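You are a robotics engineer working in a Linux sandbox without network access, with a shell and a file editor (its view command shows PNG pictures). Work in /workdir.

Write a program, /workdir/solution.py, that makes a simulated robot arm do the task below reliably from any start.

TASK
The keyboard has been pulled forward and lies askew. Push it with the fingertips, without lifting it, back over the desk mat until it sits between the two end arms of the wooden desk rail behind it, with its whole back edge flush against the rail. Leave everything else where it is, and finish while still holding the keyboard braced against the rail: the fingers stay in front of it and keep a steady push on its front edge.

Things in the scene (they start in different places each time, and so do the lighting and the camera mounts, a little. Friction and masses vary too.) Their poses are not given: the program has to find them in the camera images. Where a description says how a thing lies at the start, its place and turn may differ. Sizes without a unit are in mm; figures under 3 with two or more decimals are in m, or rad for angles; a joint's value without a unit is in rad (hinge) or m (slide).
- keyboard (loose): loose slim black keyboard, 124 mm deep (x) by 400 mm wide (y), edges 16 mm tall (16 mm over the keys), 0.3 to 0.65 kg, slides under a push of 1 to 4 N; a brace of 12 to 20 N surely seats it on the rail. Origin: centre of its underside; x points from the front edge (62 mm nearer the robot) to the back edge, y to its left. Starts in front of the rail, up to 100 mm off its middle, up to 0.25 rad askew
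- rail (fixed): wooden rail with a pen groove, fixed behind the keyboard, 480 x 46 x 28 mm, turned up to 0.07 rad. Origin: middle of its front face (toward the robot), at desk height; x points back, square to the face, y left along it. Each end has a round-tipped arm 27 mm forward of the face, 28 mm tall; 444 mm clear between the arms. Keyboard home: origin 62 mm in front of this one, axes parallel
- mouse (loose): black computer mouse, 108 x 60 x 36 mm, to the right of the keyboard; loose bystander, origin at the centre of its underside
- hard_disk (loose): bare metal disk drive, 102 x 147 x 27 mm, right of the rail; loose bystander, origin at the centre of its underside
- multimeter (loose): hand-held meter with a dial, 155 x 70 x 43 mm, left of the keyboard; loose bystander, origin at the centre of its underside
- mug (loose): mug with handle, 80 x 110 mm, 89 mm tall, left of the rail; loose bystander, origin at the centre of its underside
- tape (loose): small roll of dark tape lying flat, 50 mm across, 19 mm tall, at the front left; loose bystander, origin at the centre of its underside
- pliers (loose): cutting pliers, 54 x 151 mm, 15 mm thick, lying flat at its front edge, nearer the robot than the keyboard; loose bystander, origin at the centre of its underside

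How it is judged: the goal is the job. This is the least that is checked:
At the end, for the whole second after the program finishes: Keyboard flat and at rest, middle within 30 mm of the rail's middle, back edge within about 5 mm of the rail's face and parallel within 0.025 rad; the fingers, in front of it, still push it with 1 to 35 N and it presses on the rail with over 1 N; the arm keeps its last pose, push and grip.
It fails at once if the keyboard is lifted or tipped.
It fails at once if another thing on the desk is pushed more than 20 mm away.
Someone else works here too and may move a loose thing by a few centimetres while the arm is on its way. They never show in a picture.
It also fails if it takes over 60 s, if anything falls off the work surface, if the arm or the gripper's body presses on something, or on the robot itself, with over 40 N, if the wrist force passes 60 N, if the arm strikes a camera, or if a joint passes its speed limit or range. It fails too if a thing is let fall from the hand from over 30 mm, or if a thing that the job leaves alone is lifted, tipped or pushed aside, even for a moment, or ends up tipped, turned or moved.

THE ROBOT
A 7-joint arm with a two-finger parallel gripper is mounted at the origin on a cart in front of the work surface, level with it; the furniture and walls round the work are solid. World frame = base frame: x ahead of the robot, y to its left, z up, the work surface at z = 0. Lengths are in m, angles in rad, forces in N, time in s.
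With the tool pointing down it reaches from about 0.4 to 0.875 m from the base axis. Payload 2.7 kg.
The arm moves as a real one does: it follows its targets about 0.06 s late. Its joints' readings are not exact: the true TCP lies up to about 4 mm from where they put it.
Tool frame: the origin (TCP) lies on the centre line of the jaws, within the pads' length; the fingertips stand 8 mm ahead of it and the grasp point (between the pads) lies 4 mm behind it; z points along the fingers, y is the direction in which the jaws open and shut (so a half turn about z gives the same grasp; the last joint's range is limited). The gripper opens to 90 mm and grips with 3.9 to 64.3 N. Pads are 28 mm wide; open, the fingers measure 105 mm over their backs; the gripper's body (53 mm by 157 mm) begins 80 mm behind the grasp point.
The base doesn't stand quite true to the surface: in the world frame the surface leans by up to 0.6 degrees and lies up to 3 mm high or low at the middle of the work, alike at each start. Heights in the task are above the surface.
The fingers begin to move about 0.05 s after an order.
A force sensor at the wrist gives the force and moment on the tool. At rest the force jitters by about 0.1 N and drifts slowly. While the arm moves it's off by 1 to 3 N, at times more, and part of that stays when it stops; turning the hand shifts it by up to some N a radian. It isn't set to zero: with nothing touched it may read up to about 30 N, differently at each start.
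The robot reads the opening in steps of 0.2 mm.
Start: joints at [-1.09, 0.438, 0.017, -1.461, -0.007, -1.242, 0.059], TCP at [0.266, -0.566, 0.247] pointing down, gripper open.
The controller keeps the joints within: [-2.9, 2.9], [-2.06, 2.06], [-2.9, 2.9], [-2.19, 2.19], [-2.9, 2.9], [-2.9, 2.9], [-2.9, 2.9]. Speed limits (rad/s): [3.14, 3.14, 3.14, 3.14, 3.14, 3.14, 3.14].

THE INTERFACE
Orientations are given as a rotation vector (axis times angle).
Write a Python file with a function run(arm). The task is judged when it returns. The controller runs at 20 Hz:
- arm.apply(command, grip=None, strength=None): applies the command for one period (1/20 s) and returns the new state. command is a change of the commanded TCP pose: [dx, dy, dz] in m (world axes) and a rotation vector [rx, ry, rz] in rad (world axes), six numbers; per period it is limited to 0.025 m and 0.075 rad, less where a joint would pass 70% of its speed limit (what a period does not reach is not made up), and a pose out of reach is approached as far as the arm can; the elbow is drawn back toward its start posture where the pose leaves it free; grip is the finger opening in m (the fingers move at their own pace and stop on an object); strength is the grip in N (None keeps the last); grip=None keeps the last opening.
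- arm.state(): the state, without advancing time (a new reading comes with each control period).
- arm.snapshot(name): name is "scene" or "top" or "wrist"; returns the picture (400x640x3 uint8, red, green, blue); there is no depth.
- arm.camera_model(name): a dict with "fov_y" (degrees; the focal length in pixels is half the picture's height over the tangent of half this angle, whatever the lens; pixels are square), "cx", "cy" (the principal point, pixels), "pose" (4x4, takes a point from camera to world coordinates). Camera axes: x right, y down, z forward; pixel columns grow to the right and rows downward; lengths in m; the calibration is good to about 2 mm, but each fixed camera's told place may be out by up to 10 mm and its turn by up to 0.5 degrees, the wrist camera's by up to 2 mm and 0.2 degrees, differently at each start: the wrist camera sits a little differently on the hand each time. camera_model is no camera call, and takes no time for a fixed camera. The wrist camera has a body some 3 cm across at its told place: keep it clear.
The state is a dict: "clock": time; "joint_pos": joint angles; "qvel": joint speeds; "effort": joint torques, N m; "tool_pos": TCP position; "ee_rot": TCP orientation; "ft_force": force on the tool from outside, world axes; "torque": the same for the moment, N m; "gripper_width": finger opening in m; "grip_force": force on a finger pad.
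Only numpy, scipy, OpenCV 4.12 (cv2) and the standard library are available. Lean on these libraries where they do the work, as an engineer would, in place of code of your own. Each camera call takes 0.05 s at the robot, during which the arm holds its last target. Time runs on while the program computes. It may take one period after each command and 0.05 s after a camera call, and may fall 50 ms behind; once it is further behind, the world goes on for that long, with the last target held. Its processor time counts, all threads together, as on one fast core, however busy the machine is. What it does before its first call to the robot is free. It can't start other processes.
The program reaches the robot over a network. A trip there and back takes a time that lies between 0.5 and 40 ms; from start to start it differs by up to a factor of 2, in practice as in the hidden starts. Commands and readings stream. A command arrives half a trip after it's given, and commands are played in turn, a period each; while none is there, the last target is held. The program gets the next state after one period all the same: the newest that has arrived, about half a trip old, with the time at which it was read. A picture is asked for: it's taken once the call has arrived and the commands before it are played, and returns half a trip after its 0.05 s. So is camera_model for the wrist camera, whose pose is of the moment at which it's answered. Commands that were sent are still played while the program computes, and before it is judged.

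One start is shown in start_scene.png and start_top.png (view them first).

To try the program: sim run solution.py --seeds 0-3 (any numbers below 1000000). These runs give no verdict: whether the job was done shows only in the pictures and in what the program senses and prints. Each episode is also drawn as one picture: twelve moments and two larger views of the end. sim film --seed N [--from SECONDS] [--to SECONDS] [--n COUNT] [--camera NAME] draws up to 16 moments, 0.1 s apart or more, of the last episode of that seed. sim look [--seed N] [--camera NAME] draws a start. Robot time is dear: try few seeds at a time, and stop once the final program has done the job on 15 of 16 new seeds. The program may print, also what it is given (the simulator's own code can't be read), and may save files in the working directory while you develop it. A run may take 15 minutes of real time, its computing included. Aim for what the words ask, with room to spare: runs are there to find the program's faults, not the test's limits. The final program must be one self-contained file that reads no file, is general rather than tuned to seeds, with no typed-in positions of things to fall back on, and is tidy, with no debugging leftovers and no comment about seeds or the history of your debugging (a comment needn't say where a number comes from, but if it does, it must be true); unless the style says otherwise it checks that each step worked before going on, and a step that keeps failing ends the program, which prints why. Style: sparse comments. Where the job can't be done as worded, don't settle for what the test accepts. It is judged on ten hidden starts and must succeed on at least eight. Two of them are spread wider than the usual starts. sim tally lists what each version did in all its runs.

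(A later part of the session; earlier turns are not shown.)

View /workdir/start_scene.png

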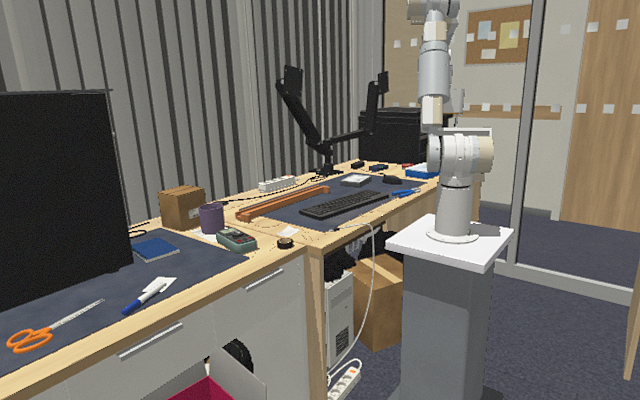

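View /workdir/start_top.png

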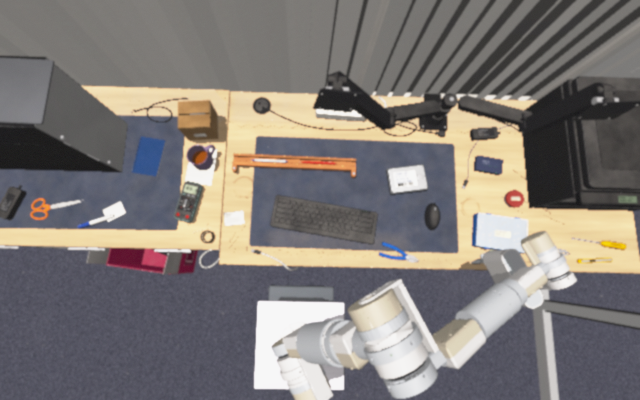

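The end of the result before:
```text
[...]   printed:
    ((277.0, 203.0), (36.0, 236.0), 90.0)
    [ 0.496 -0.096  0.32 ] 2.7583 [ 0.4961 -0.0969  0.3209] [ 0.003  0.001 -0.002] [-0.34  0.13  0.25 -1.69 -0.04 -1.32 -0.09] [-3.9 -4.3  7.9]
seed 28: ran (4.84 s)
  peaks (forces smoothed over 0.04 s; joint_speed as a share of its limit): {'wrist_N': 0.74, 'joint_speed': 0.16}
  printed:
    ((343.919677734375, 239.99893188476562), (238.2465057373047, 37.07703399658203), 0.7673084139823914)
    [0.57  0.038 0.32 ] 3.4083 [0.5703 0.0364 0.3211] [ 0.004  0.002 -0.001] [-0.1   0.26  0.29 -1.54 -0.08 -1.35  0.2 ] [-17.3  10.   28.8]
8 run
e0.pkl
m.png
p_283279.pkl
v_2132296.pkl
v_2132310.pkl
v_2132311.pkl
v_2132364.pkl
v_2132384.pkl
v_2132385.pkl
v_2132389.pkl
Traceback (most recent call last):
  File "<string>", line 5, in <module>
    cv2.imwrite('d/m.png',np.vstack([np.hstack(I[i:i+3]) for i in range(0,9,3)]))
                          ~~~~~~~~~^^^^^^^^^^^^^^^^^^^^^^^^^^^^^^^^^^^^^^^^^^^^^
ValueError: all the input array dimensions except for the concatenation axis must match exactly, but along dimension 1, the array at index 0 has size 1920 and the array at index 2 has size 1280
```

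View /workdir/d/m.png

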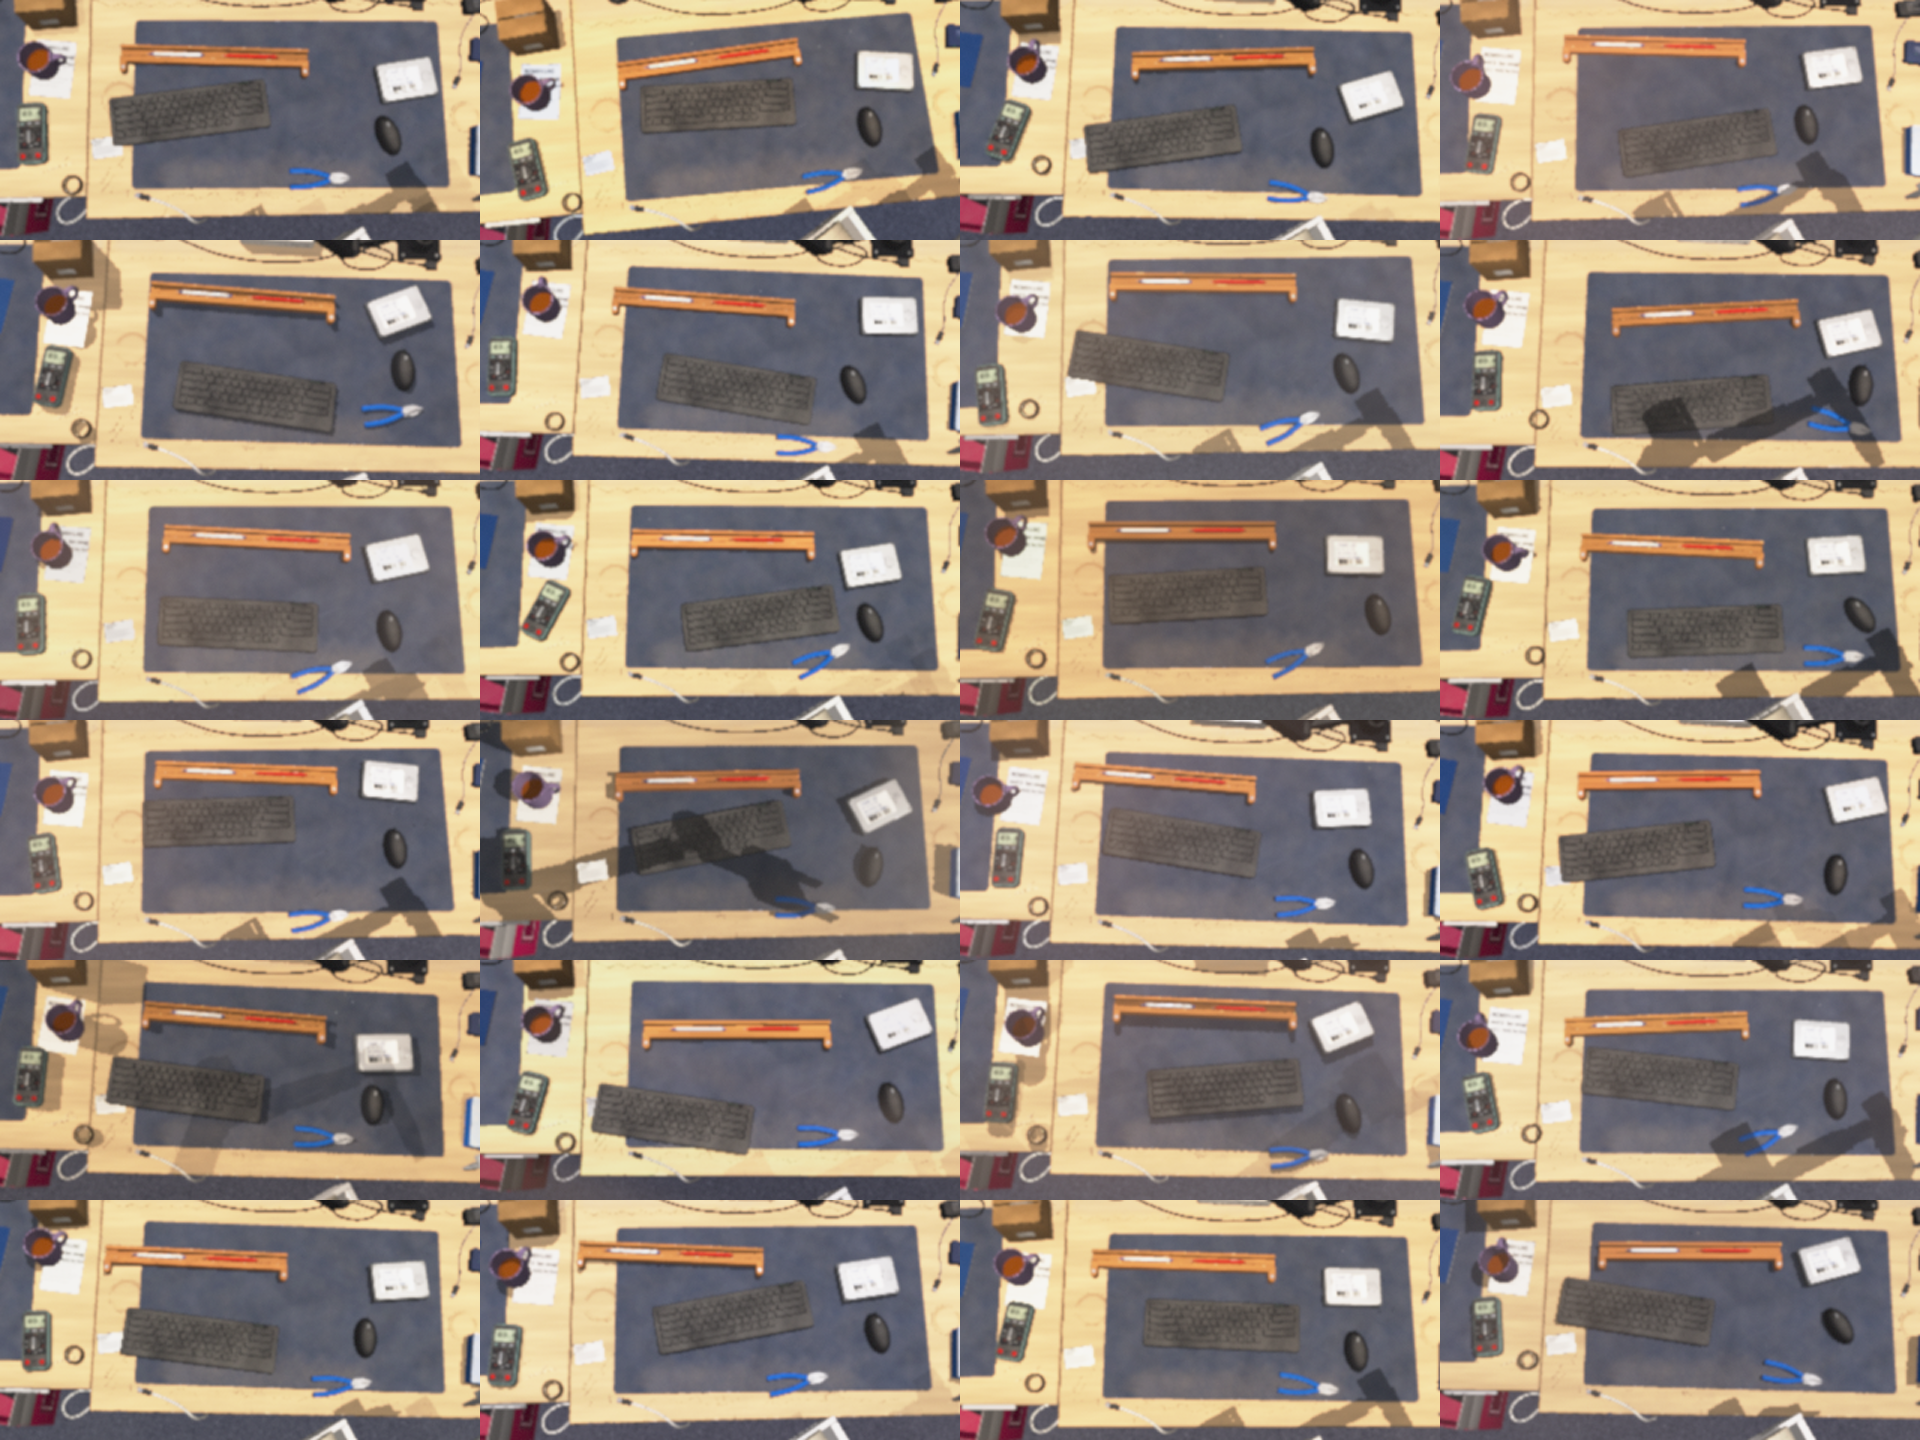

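```bash
cd /workdir; cat > util.py <<'E'
import cv2,numpy as np,pickle,glob
def mont(I,n=3,f='d/m.png'):
    I=[cv2.cvtColor(i,cv2.COLOR_GRAY2RGB) if i.ndim==2 else i for i in I]
    I=I+[I[0]*0]*(-len(I)%n)
    cv2.imwrite(f,np.vstack([np.hstack(I[i:i+n]) for i in range(0,len(I),n)])[...,::-1])
def V(): return [pickle.load(open(f,'rb'))[1] for f in sorted(glob.glob('d/v_*'))]
E
python3 -c "
from util import *
mont([p[1][1] for p in V()])"
```

View /workdir/d/m.png

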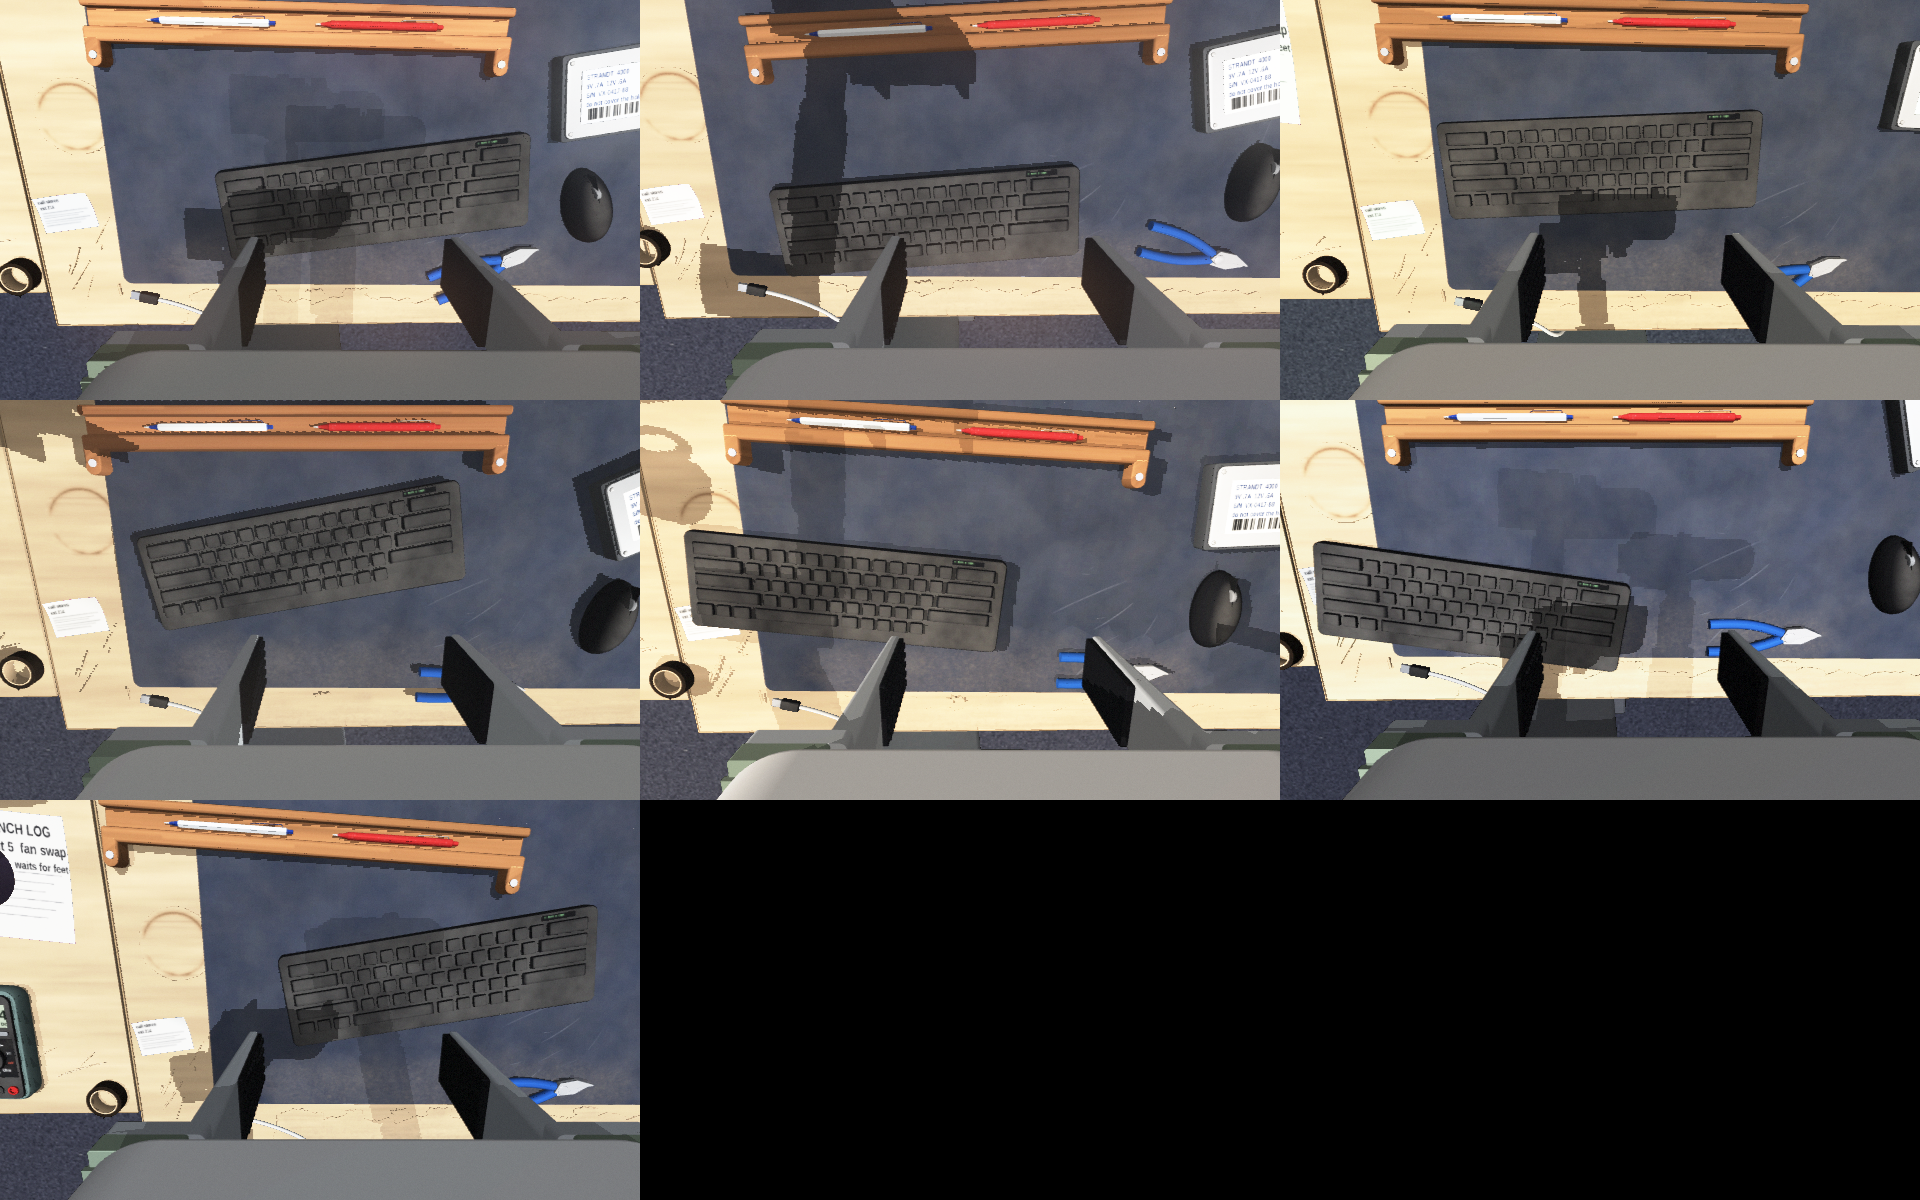

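```bash
cd /workdir; python3 -c "
from util import *
I=[]
for p in V():
    a=cv2.GaussianBlur(p[1][1].astype(np.float32),(0,0),1.0)+4
    c=np.log(a[...,2]/a[...,0])
    I.append(cv2.applyColorMap(np.clip((c+.4)*255,0,255).astype(np.uint8),cv2.COLORMAP_TURBO)[...,::-1])
mont(I)
a=V()[0][1][1]
for n,(x,y) in dict(kb=(480,210),kbsh=(300,215),mat=(200,100),matsh=(200,230),worn=(390,270),mouse=(580,210),wood=(40,150),rail=(300,42),pl=(485,261),disk=(600,70)).items(): print(n,a[y-2:y+3,x-2:x+3].reshape(-1,3).mean(0),a[y-2:y+3,x-2:x+3].reshape(-1,3).std(0).round(1))
for p in V(): 
  c=p[1][2]['pose'];s=p[1][3]
  from scipy.spatial.transform import Rotation as R
  print(R.from_rotvec(s['ee_rot']).inv().apply(c[:3,3]-s['tool_pos']))
"
```

View /workdir/d/m.png

```text
kb [88.44 86.52 84.28] [1.7 1.4 1.5]
kbsh [39.44 38.08 38.24] [11.3 10.5 10.2]
mat [ 83.56  90.4  110.52] [2.5 2.3 2.9]
matsh [52.   53.52 61.72] [2.2 2.4 2.2]
worn [112.2  107.52 112.64] [3.4 3.2 2.6]
mouse [36.44 36.32 39.4 ] [2.8 2.7 2.6]
wood [249.   235.2  197.76] [0.6 1.5 2.7]
rail [239.96 175.68 117.8 ] [ 6.7 10.3  7.4]
pl [ 75.84 105.64 163.84] [16.9  9.6 51.5]
disk [250.64 251.52 252.8 ] [4.3 4.1 3.5]
[ 0.08216596 -0.01688776 -0.17300782]
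[ 0.08217312 -0.01691648 -0.1730081 ]
[ 0.08216882 -0.01690902 -0.17300913]
[ 0.08216782 -0.01691642 -0.17300524]
[ 0.08216447 -0.01688741 -0.17300186]
[ 0.08216937 -0.01689321 -0.17300922]
[ 0.08216819 -0.01690774 -0.17301059]
```

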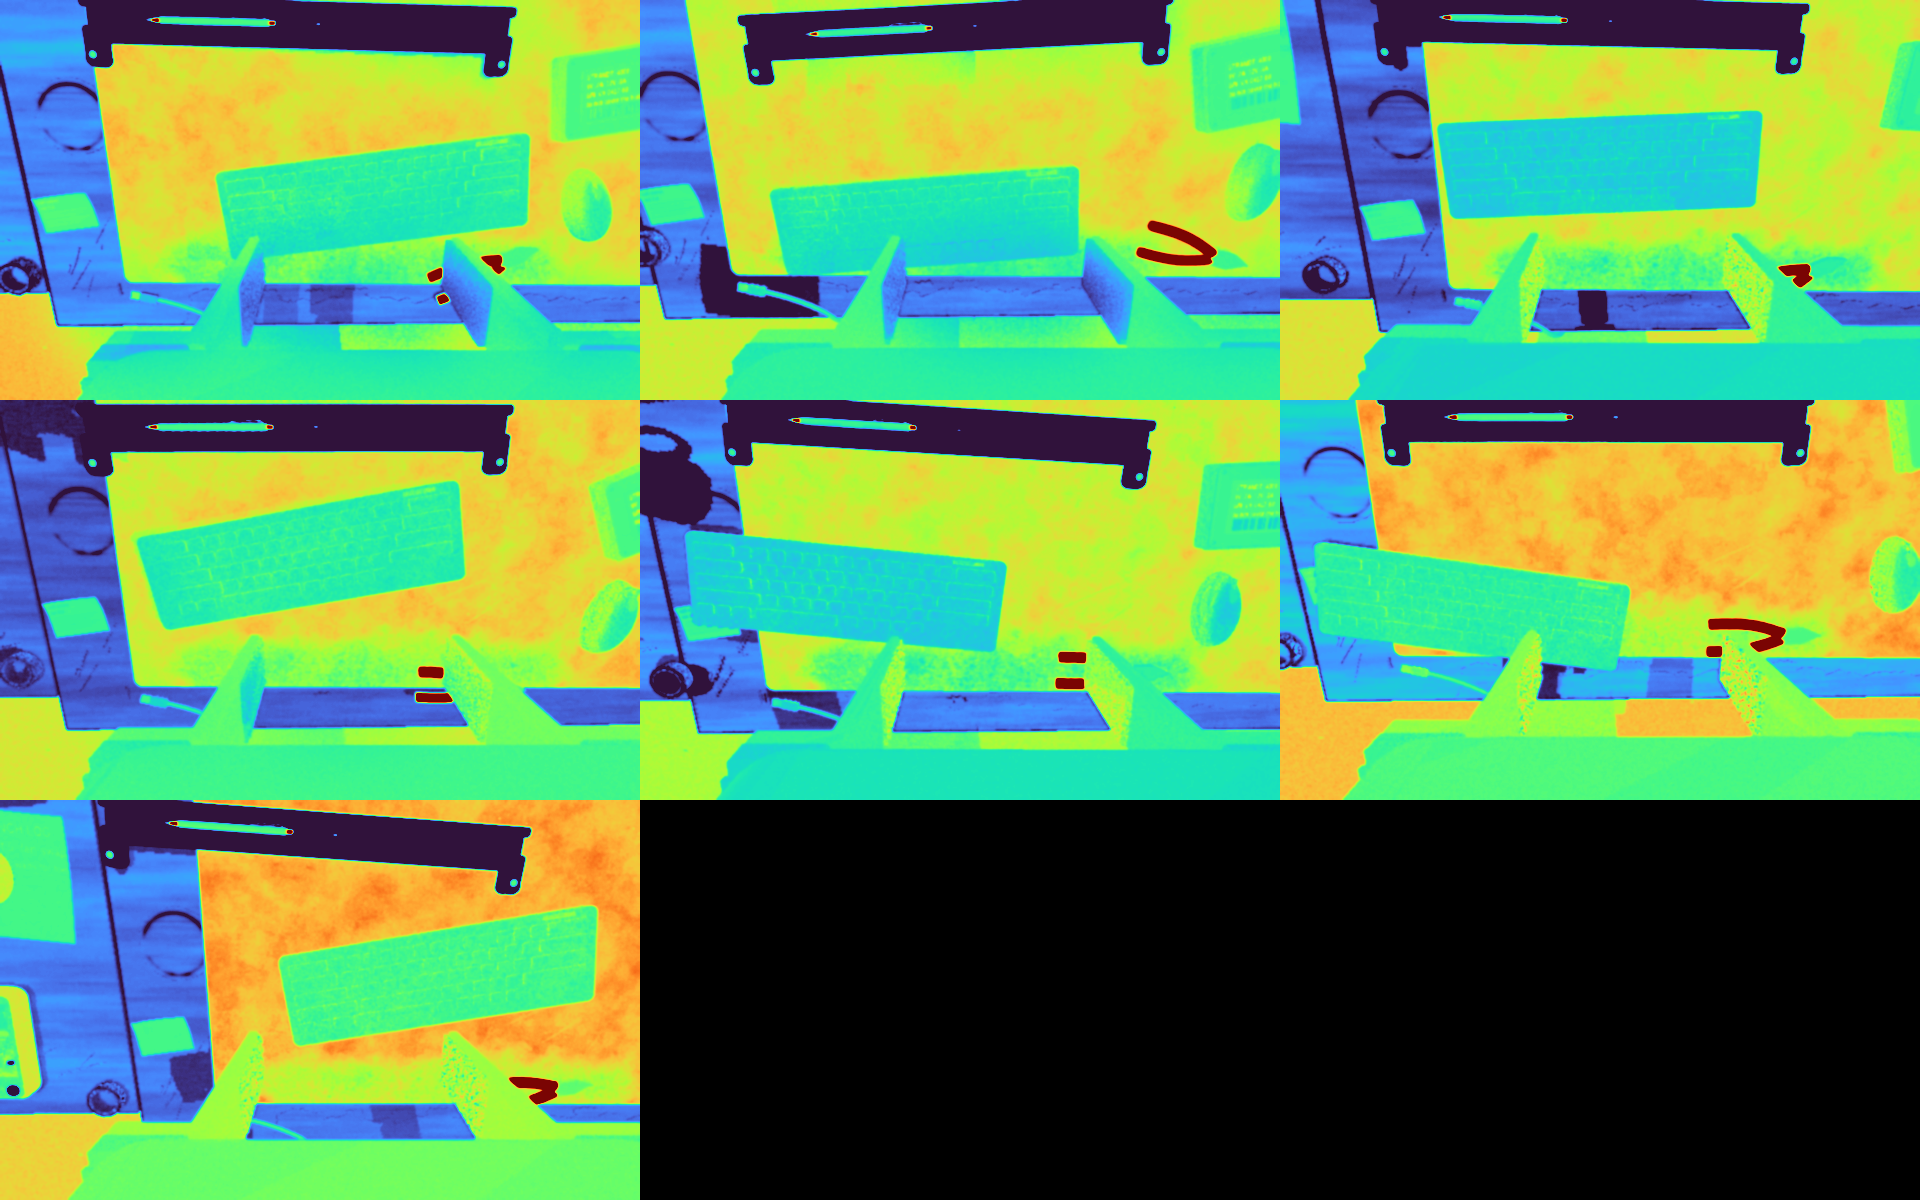

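```bash
cd /workdir; cat > a_vision.py <<'E'
"""Push the keyboard back between the arms of the desk rail and hold it braced there.

Points on the desk are complex numbers x + iy; a pose is (point, yaw).
"""
from collections import namedtuple

import cv2
import numpy as np
from scipy.ndimage import map_coordinates
from scipy.optimize import least_squares
from scipy.spatial.transform import Rotation

cv2.setNumThreads(1)

KB_X, KB_Y, KB_H = 0.062, 0.200, 0.016  # half depth, half width, height
RAIL_X, RAIL_Y, RAIL_H = 0.046, 0.240, 0.028  # depth, half length, height
ARM_X, ARM_Y = 0.027, 0.222  # the end arms' length, half the room between them
PAD, TIP = 0.028, 0.008  # finger width, fingertip ahead of the TCP

MAP_ORIGIN, MAP_SHAPE, CELL = 0.22 - 0.62j, (290, 620), 0.002
GRID = MAP_ORIGIN + CELL * (np.arange(MAP_SHAPE[0])[:, None] + 1j * np.arange(MAP_SHAPE[1]))


class Failure(Exception):
    pass


def place(pose, local):
    return pose[0] + local * np.exp(1j * pose[1])


def relative(pose, point):
    return (point - pose[0]) * np.exp(-1j * pose[1])


def cells(point):
    offset = (point - MAP_ORIGIN) / CELL
    return np.array([offset.real, offset.imag])


def box_distance(point, centre, half_x, half_y):
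    d = point - centre
    return np.hypot(np.maximum(abs(d.real) - half_x, 0), np.maximum(abs(d.imag) - half_y, 0))


def rail_distance(local):
    folded = local.real + 1j * abs(local.imag)
    arm = box_distance(folded, -ARM_X / 2 + 0.5j * (ARM_Y + RAIL_Y), ARM_X / 2, (RAIL_Y - ARM_Y) / 2)
    return np.minimum(arm, box_distance(local, RAIL_X / 2, RAIL_X / 2, RAIL_Y))


def morph(mask, operation, size):
    kernel = cv2.getStructuringElement(cv2.MORPH_ELLIPSE, (size, size))
    return cv2.morphologyEx(mask.astype(np.uint8), operation, kernel)


# ---------------------------------------------------------------- seeing

class Picture:
    """One camera image, as colour ratios that shadows hardly change."""

    def __init__(self, image, camera, state=None):
        self.pose = np.asarray(camera["pose"])
        self.focal = image.shape[0] / 2 / np.tan(np.radians(camera["fov_y"]) / 2)
        self.centre = np.array([camera["cx"], camera["cy"]])
        red, green, blue = cv2.split(cv2.GaussianBlur(image.astype(np.float32), (0, 0), 0.8) + 4)
        self.grey = (red + green + blue) / 3
        self.blue = np.log(blue / red)
        self.green = np.log(green / np.sqrt(red * blue))
        self.orange = np.clip((np.log(red / green) - 0.12) / 0.16, 0, 1) * (self.blue < -0.3)
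        self.visible = np.ones(image.shape[:2], np.float32)
        if state is not None:
            self.hide_hand(state)

    def project(self, xyz):
        local = (xyz - self.pose[:3, 3]) @ self.pose[:3, :3]
        return local[..., :2] / local[..., 2:] * self.focal + self.centre

    def pixels(self, point, z):
        return self.project(np.stack([point.real, point.imag, np.full(point.shape, z)], -1))

    def hide_hand(self, state):
        turn, inner = Rotation.from_rotvec(state["ee_rot"]), state["gripper_width"] / 2 - 0.003
        parts = [[(x, side * (inner + y), z) for x in (-0.018, 0.018)
                  for y, z in ((0, 0.011), (0.014, 0.011), (0, -0.07), (0.04, -0.07))] for side in (-1, 1)]
        parts.append([(x, y, -0.075) for x in (-0.03, 0.025) for y in (-0.1, 0.1)])
        for part in parts:
            outline = self.project(turn.apply(part) + state["tool_pos"])
            cv2.fillConvexPoly(self.visible, cv2.convexHull(outline.astype(np.int32)), 0)

    def plan_view(self, layer, z):
        corners = GRID[[0, 0, -1, -1], [0, -1, 0, -1]]
        to_image = cv2.getPerspectiveTransform(np.float32(cells(corners)[::-1].T),
                                               np.float32(self.pixels(corners, z)))
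        return cv2.warpPerspective(layer.astype(np.float32), to_image, MAP_SHAPE[::-1],
                                   flags=cv2.INTER_LINEAR | cv2.WARP_INVERSE_MAP)

    def sample(self, layer, point, z):
        return map_coordinates(layer, np.moveaxis(self.pixels(point, z), -1, 0)[::-1], order=1)


def search_box(evidence, half_x, half_y, yaws):
    """Pose of the rectangle with the most evidence inside it and the least just round it."""
    small, step = cv2.resize(evidence, None, fx=0.5, fy=0.5, interpolation=cv2.INTER_AREA), 2 * CELL
    size = small.shape[::-1]
    box = np.array([int(half_y / step), int(half_x / step)]) * 2 + 1
    best = []
    for yaw in yaws:
        to_map = cv2.getRotationMatrix2D((size[0] / 2, size[1] / 2), np.degrees(yaw), 1)
        turned = cv2.warpAffine(small, to_map, size, flags=cv2.INTER_LINEAR | cv2.WARP_INVERSE_MAP)
        inner, outer = (cv2.boxFilter(turned, -1, tuple(map(int, b)), normalize=False,
                                      borderType=cv2.BORDER_CONSTANT) for b in (box, box + 6))
        _, score, _, at = cv2.minMaxLoc(2 * inner - outer)
        column, row = to_map @ [*at, 1]
        best.append((score, (MAP_ORIGIN + step * complex(row + 0.25, column + 0.25), yaw)))
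    return max(best, key=lambda entry: entry[0])[1]


def fit_outline(picture, layer, pose, edges, height):
    """Refine a pose on the silhouette's edges, each given as (start, end, outward normal).

    Returns the pose and, for each edge, the length of it that was found.
    """
    pitch = 0.004
    runs = [np.linspace(a, b, int(abs(b - a) / pitch)) for a, b, _ in edges]
    points = np.concatenate(runs)
    which = np.repeat(np.arange(len(edges)), [len(run) for run in runs])
    normals = np.array([edge[2] for edge in edges], complex)[which]
    eye = complex(*picture.pose[:2, 3])
    for reach in (0.012, 0.005):
        across = np.arange(-reach, reach + 1e-6, 0.0005)
        faces_camera = ((relative(pose, eye) - points) / normals).real > 0
        z = np.where(faces_camera, 0, height)[:, None]
        lines = place(pose, points[:, None] + normals[:, None] * across)
        profile = picture.sample(layer, lines, z)
        total = np.cumsum(profile, axis=1)
        drop = (2 * total[:, 4:-4] - total[:, :-8] - total[:, 8:]) / 4
        good = (drop.max(axis=1) > 0.3) & (picture.sample(picture.visible, lines, z).min(axis=1) > 0.99)
        if good.sum() < 10:
            return pose, np.zeros(len(edges))
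        found = (lines[np.arange(len(points)), drop.argmax(axis=1) + 4]
                 + 0.00025 * normals * np.exp(1j * pose[1]))[good]

        def misses(p):
            return ((relative((complex(p[0], p[1]), p[2]), found) - points[good]) / normals[good]).real

        fit = least_squares(misses, [pose[0].real, pose[0].imag, pose[1]], loss="soft_l1",
                            f_scale=0.001, x_scale=[1, 1, 5], max_nfev=15)
        pose = complex(*fit.x[:2]), fit.x[2]
    return pose, pitch * np.bincount(which[good][abs(fit.fun) < 0.003], minlength=len(edges))


def rough_rail(picture):
    evidence = picture.plan_view(2 * picture.orange - 1, RAIL_H)
    body = search_box(evidence, RAIL_X / 2, RAIL_Y, np.arange(-0.2, 0.201, 0.02))
    return place(body, -RAIL_X / 2), body[1]


def find_rail(picture):
    edges = [(-0.21j, 0.21j, -1)]
    edges += [(-0.016 + s * RAIL_Y * 1j, 0.016 + s * RAIL_Y * 1j, s * 1j) for s in (-1, 1)]
    pose, found = fit_outline(picture, picture.orange, rough_rail(picture), edges, RAIL_H)
    return pose if found[0] > 0.2 and found[1:].sum() > 0.02 else None


Mat = namedtuple("Mat", "grey blue green")


def mat_colour(picture, rail):
    """The mat is the bluest large surface in front of the rail."""
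    points = place(rail, np.linspace(-0.25, -0.01, 40)[:, None] + 1j * np.linspace(-0.25, 0.25, 80))
    points = points[picture.sample(picture.visible, points, 0) > 0.99]
    grey, blue, green = (picture.sample(layer, points, 0)
                         for layer in (picture.grey, picture.blue, picture.green))
    mat = abs(blue - np.percentile(blue, 80)) < 0.08
    return Mat(np.percentile(grey[mat], 70), np.median(blue[mat]), np.median(green[mat]))


def find_keyboard(picture, mat):
    colourless = np.clip(2 - abs(picture.blue - mat.blue + 0.27) / 0.09, 0, 1)
    layer = colourless * np.clip((1.9 - picture.grey / mat.grey) / 0.4, 0, 1)
    evidence = picture.plan_view((2 * layer - 1) * picture.visible, KB_H)
    pose = search_box(evidence, KB_X, KB_Y, np.arange(-0.6, 0.601, 0.03))
    edges = [(s * KB_X - 0.19j, s * KB_X + 0.19j, s) for s in (-1, 1)]
    edges += [(-0.052 + s * KB_Y * 1j, 0.052 + s * KB_Y * 1j, s * 1j) for s in (-1, 1)]
    pose, found = fit_outline(picture, layer, pose, edges, KB_H)
    return pose if found[:2].sum() > 0.15 and found[2:].sum() > 0.05 else None


def find_clutter(picture, mat, rail, keyboard):
    """Map cells taken by bystanders, and the cells that the picture shows."""
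    grey, blue, green, visible = (picture.plan_view(layer, 0.012) for layer in (
        picture.grey / mat.grey, picture.blue - mat.blue, picture.green - mat.green, picture.visible))
    local = relative(keyboard, GRID)
    pliers = blue > 0.3
    # Shaded worn patches of the mat are dark too, and the papers on the left are bright too.
    dark = (grey < 0.8) & ((blue < -0.1) | (abs(green) > 0.13)) & (abs(local.imag) > KB_Y)
    metal = (grey > 1.6) & (abs(blue + 0.22) < 0.12) & (local.imag < 0)
    known = (box_distance(local, 0, KB_X, KB_Y) < 0.006) | (rail_distance(relative(rail, GRID)) < 0.01)
    seen = visible > 0.99
    taken = morph((pliers | dark | metal) & seen & ~known, cv2.MORPH_OPEN, 3)
    return morph(taken, cv2.MORPH_CLOSE, 9) > 0, seen

E
cat > tv.py <<'E'
from a_vision import *
from util import *
import time,sys
def draw(img,P,rail,kb,cl):
    v=np.dstack([P.plan_view(img[...,i],.012)*(.5+.5*P.plan_view(P.visible,.012)) for i in range(3)]).astype(np.uint8)
    if cl is not None: v[cl]=v[cl]*.4+np.array([150,0,150])
    for pose,pts in ((kb,[complex(a*KB_X,b*KB_Y) for a,b in((1,1),(1,-1),(-1,-1),(-1,1))]),(rail,[-.24j,.24j,.046+.24j,.046-.24j])):
        if pose: cv2.polylines(v,[(cells(place(pose,np.array(pts)))[::-1].T*16).astype(np.int32)],True,(0,255,0),1,cv2.LINE_AA,4)
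    return v[::-1,::-1].copy()
if __name__=='__main__':
  I=[]
  for p in V():
    T=Picture(*p[0][1:3]);rt=rough_rail(T);kt=find_keyboard(T,mat_colour(T,rt))
    t=time.time();P=Picture(*p[1][1:]);rail=find_rail(P);mat=mat_colour(P,rail);kb=find_keyboard(P,mat);cl,seen=find_clutter(P,mat,rail,kb)
    print(round(time.time()-t,3),np.round(rail,4),np.round(rt,3),np.round(kb,4),kt and np.round(kt,3),np.round(mat,2))
    I.append(draw(p[1][1],P,rail,kb,cl))
  mont(I)
E
python3 tv.py
```

View /workdir/d/m.png

```text
0.094 [ 0.6635-0.0477j -0.0231+0.j    ] [ 0.653-0.058j -0.02 +0.j   ] [0.4764-0.1421j 0.1327+0.j    ] [0.47 -0.151j 0.129+0.j   ] [ 9.798e+01  2.200e-01 -6.000e-02]
0.092 [0.6494-0.1127j 0.05  +0.j    ] [0.64-0.103j 0.06+0.j   ] [0.432 -0.0746j 0.0791+0.j    ] [0.429-0.065j 0.084+0.j   ] [ 9.699e+01  2.000e-01 -6.000e-02]
0.092 [ 0.6796-0.j -0.02  +0.j] [ 0.662+0.006j -0.02 +0.j   ] [0.5346-0.0123j 0.042 +0.j    ] [0.521+0.j 0.046+0.j] [ 9.542e+01  1.600e-01 -4.000e-02]
0.088 [0.6667-0.0316j 0.0035+0.j    ] [ 0.658-0.043j -0.   +0.j   ] [0.5381-0.0376j 0.179 +0.j    ] [0.534-0.049j 0.179+0.j   ] [ 9.099e+01  2.000e-01 -5.000e-02]
0.09 [ 0.6696-0.0481j -0.0552+0.j    ] [ 0.667-0.056j -0.06 +0.j   ] [ 0.4966+0.0734j -0.101 +0.j    ] [ 0.497+0.063j -0.121+0.j   ] [ 1.0135e+02  1.6000e-01 -4.0000e-02]
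0.062 [0.6333-0.0766j 0.0014+0.j    ] [ 0.614-0.067j -0.   +0.j   ] [ 0.4248+0.0851j -0.1458+0.j    ] [ 0.411+0.095j -0.146+0.j   ] [ 1.04e+02  2.60e-01 -6.00e-02]
0.06 [ 0.6904+0.0593j -0.0647+0.j    ] [ 0.678+0.067j -0.06 +0.j   ] [0.5422-0.0984j 0.1662+0.j    ] [0.536-0.089j 0.168+0.j   ] [ 8.891e+01  2.900e-01 -6.000e-02]
```

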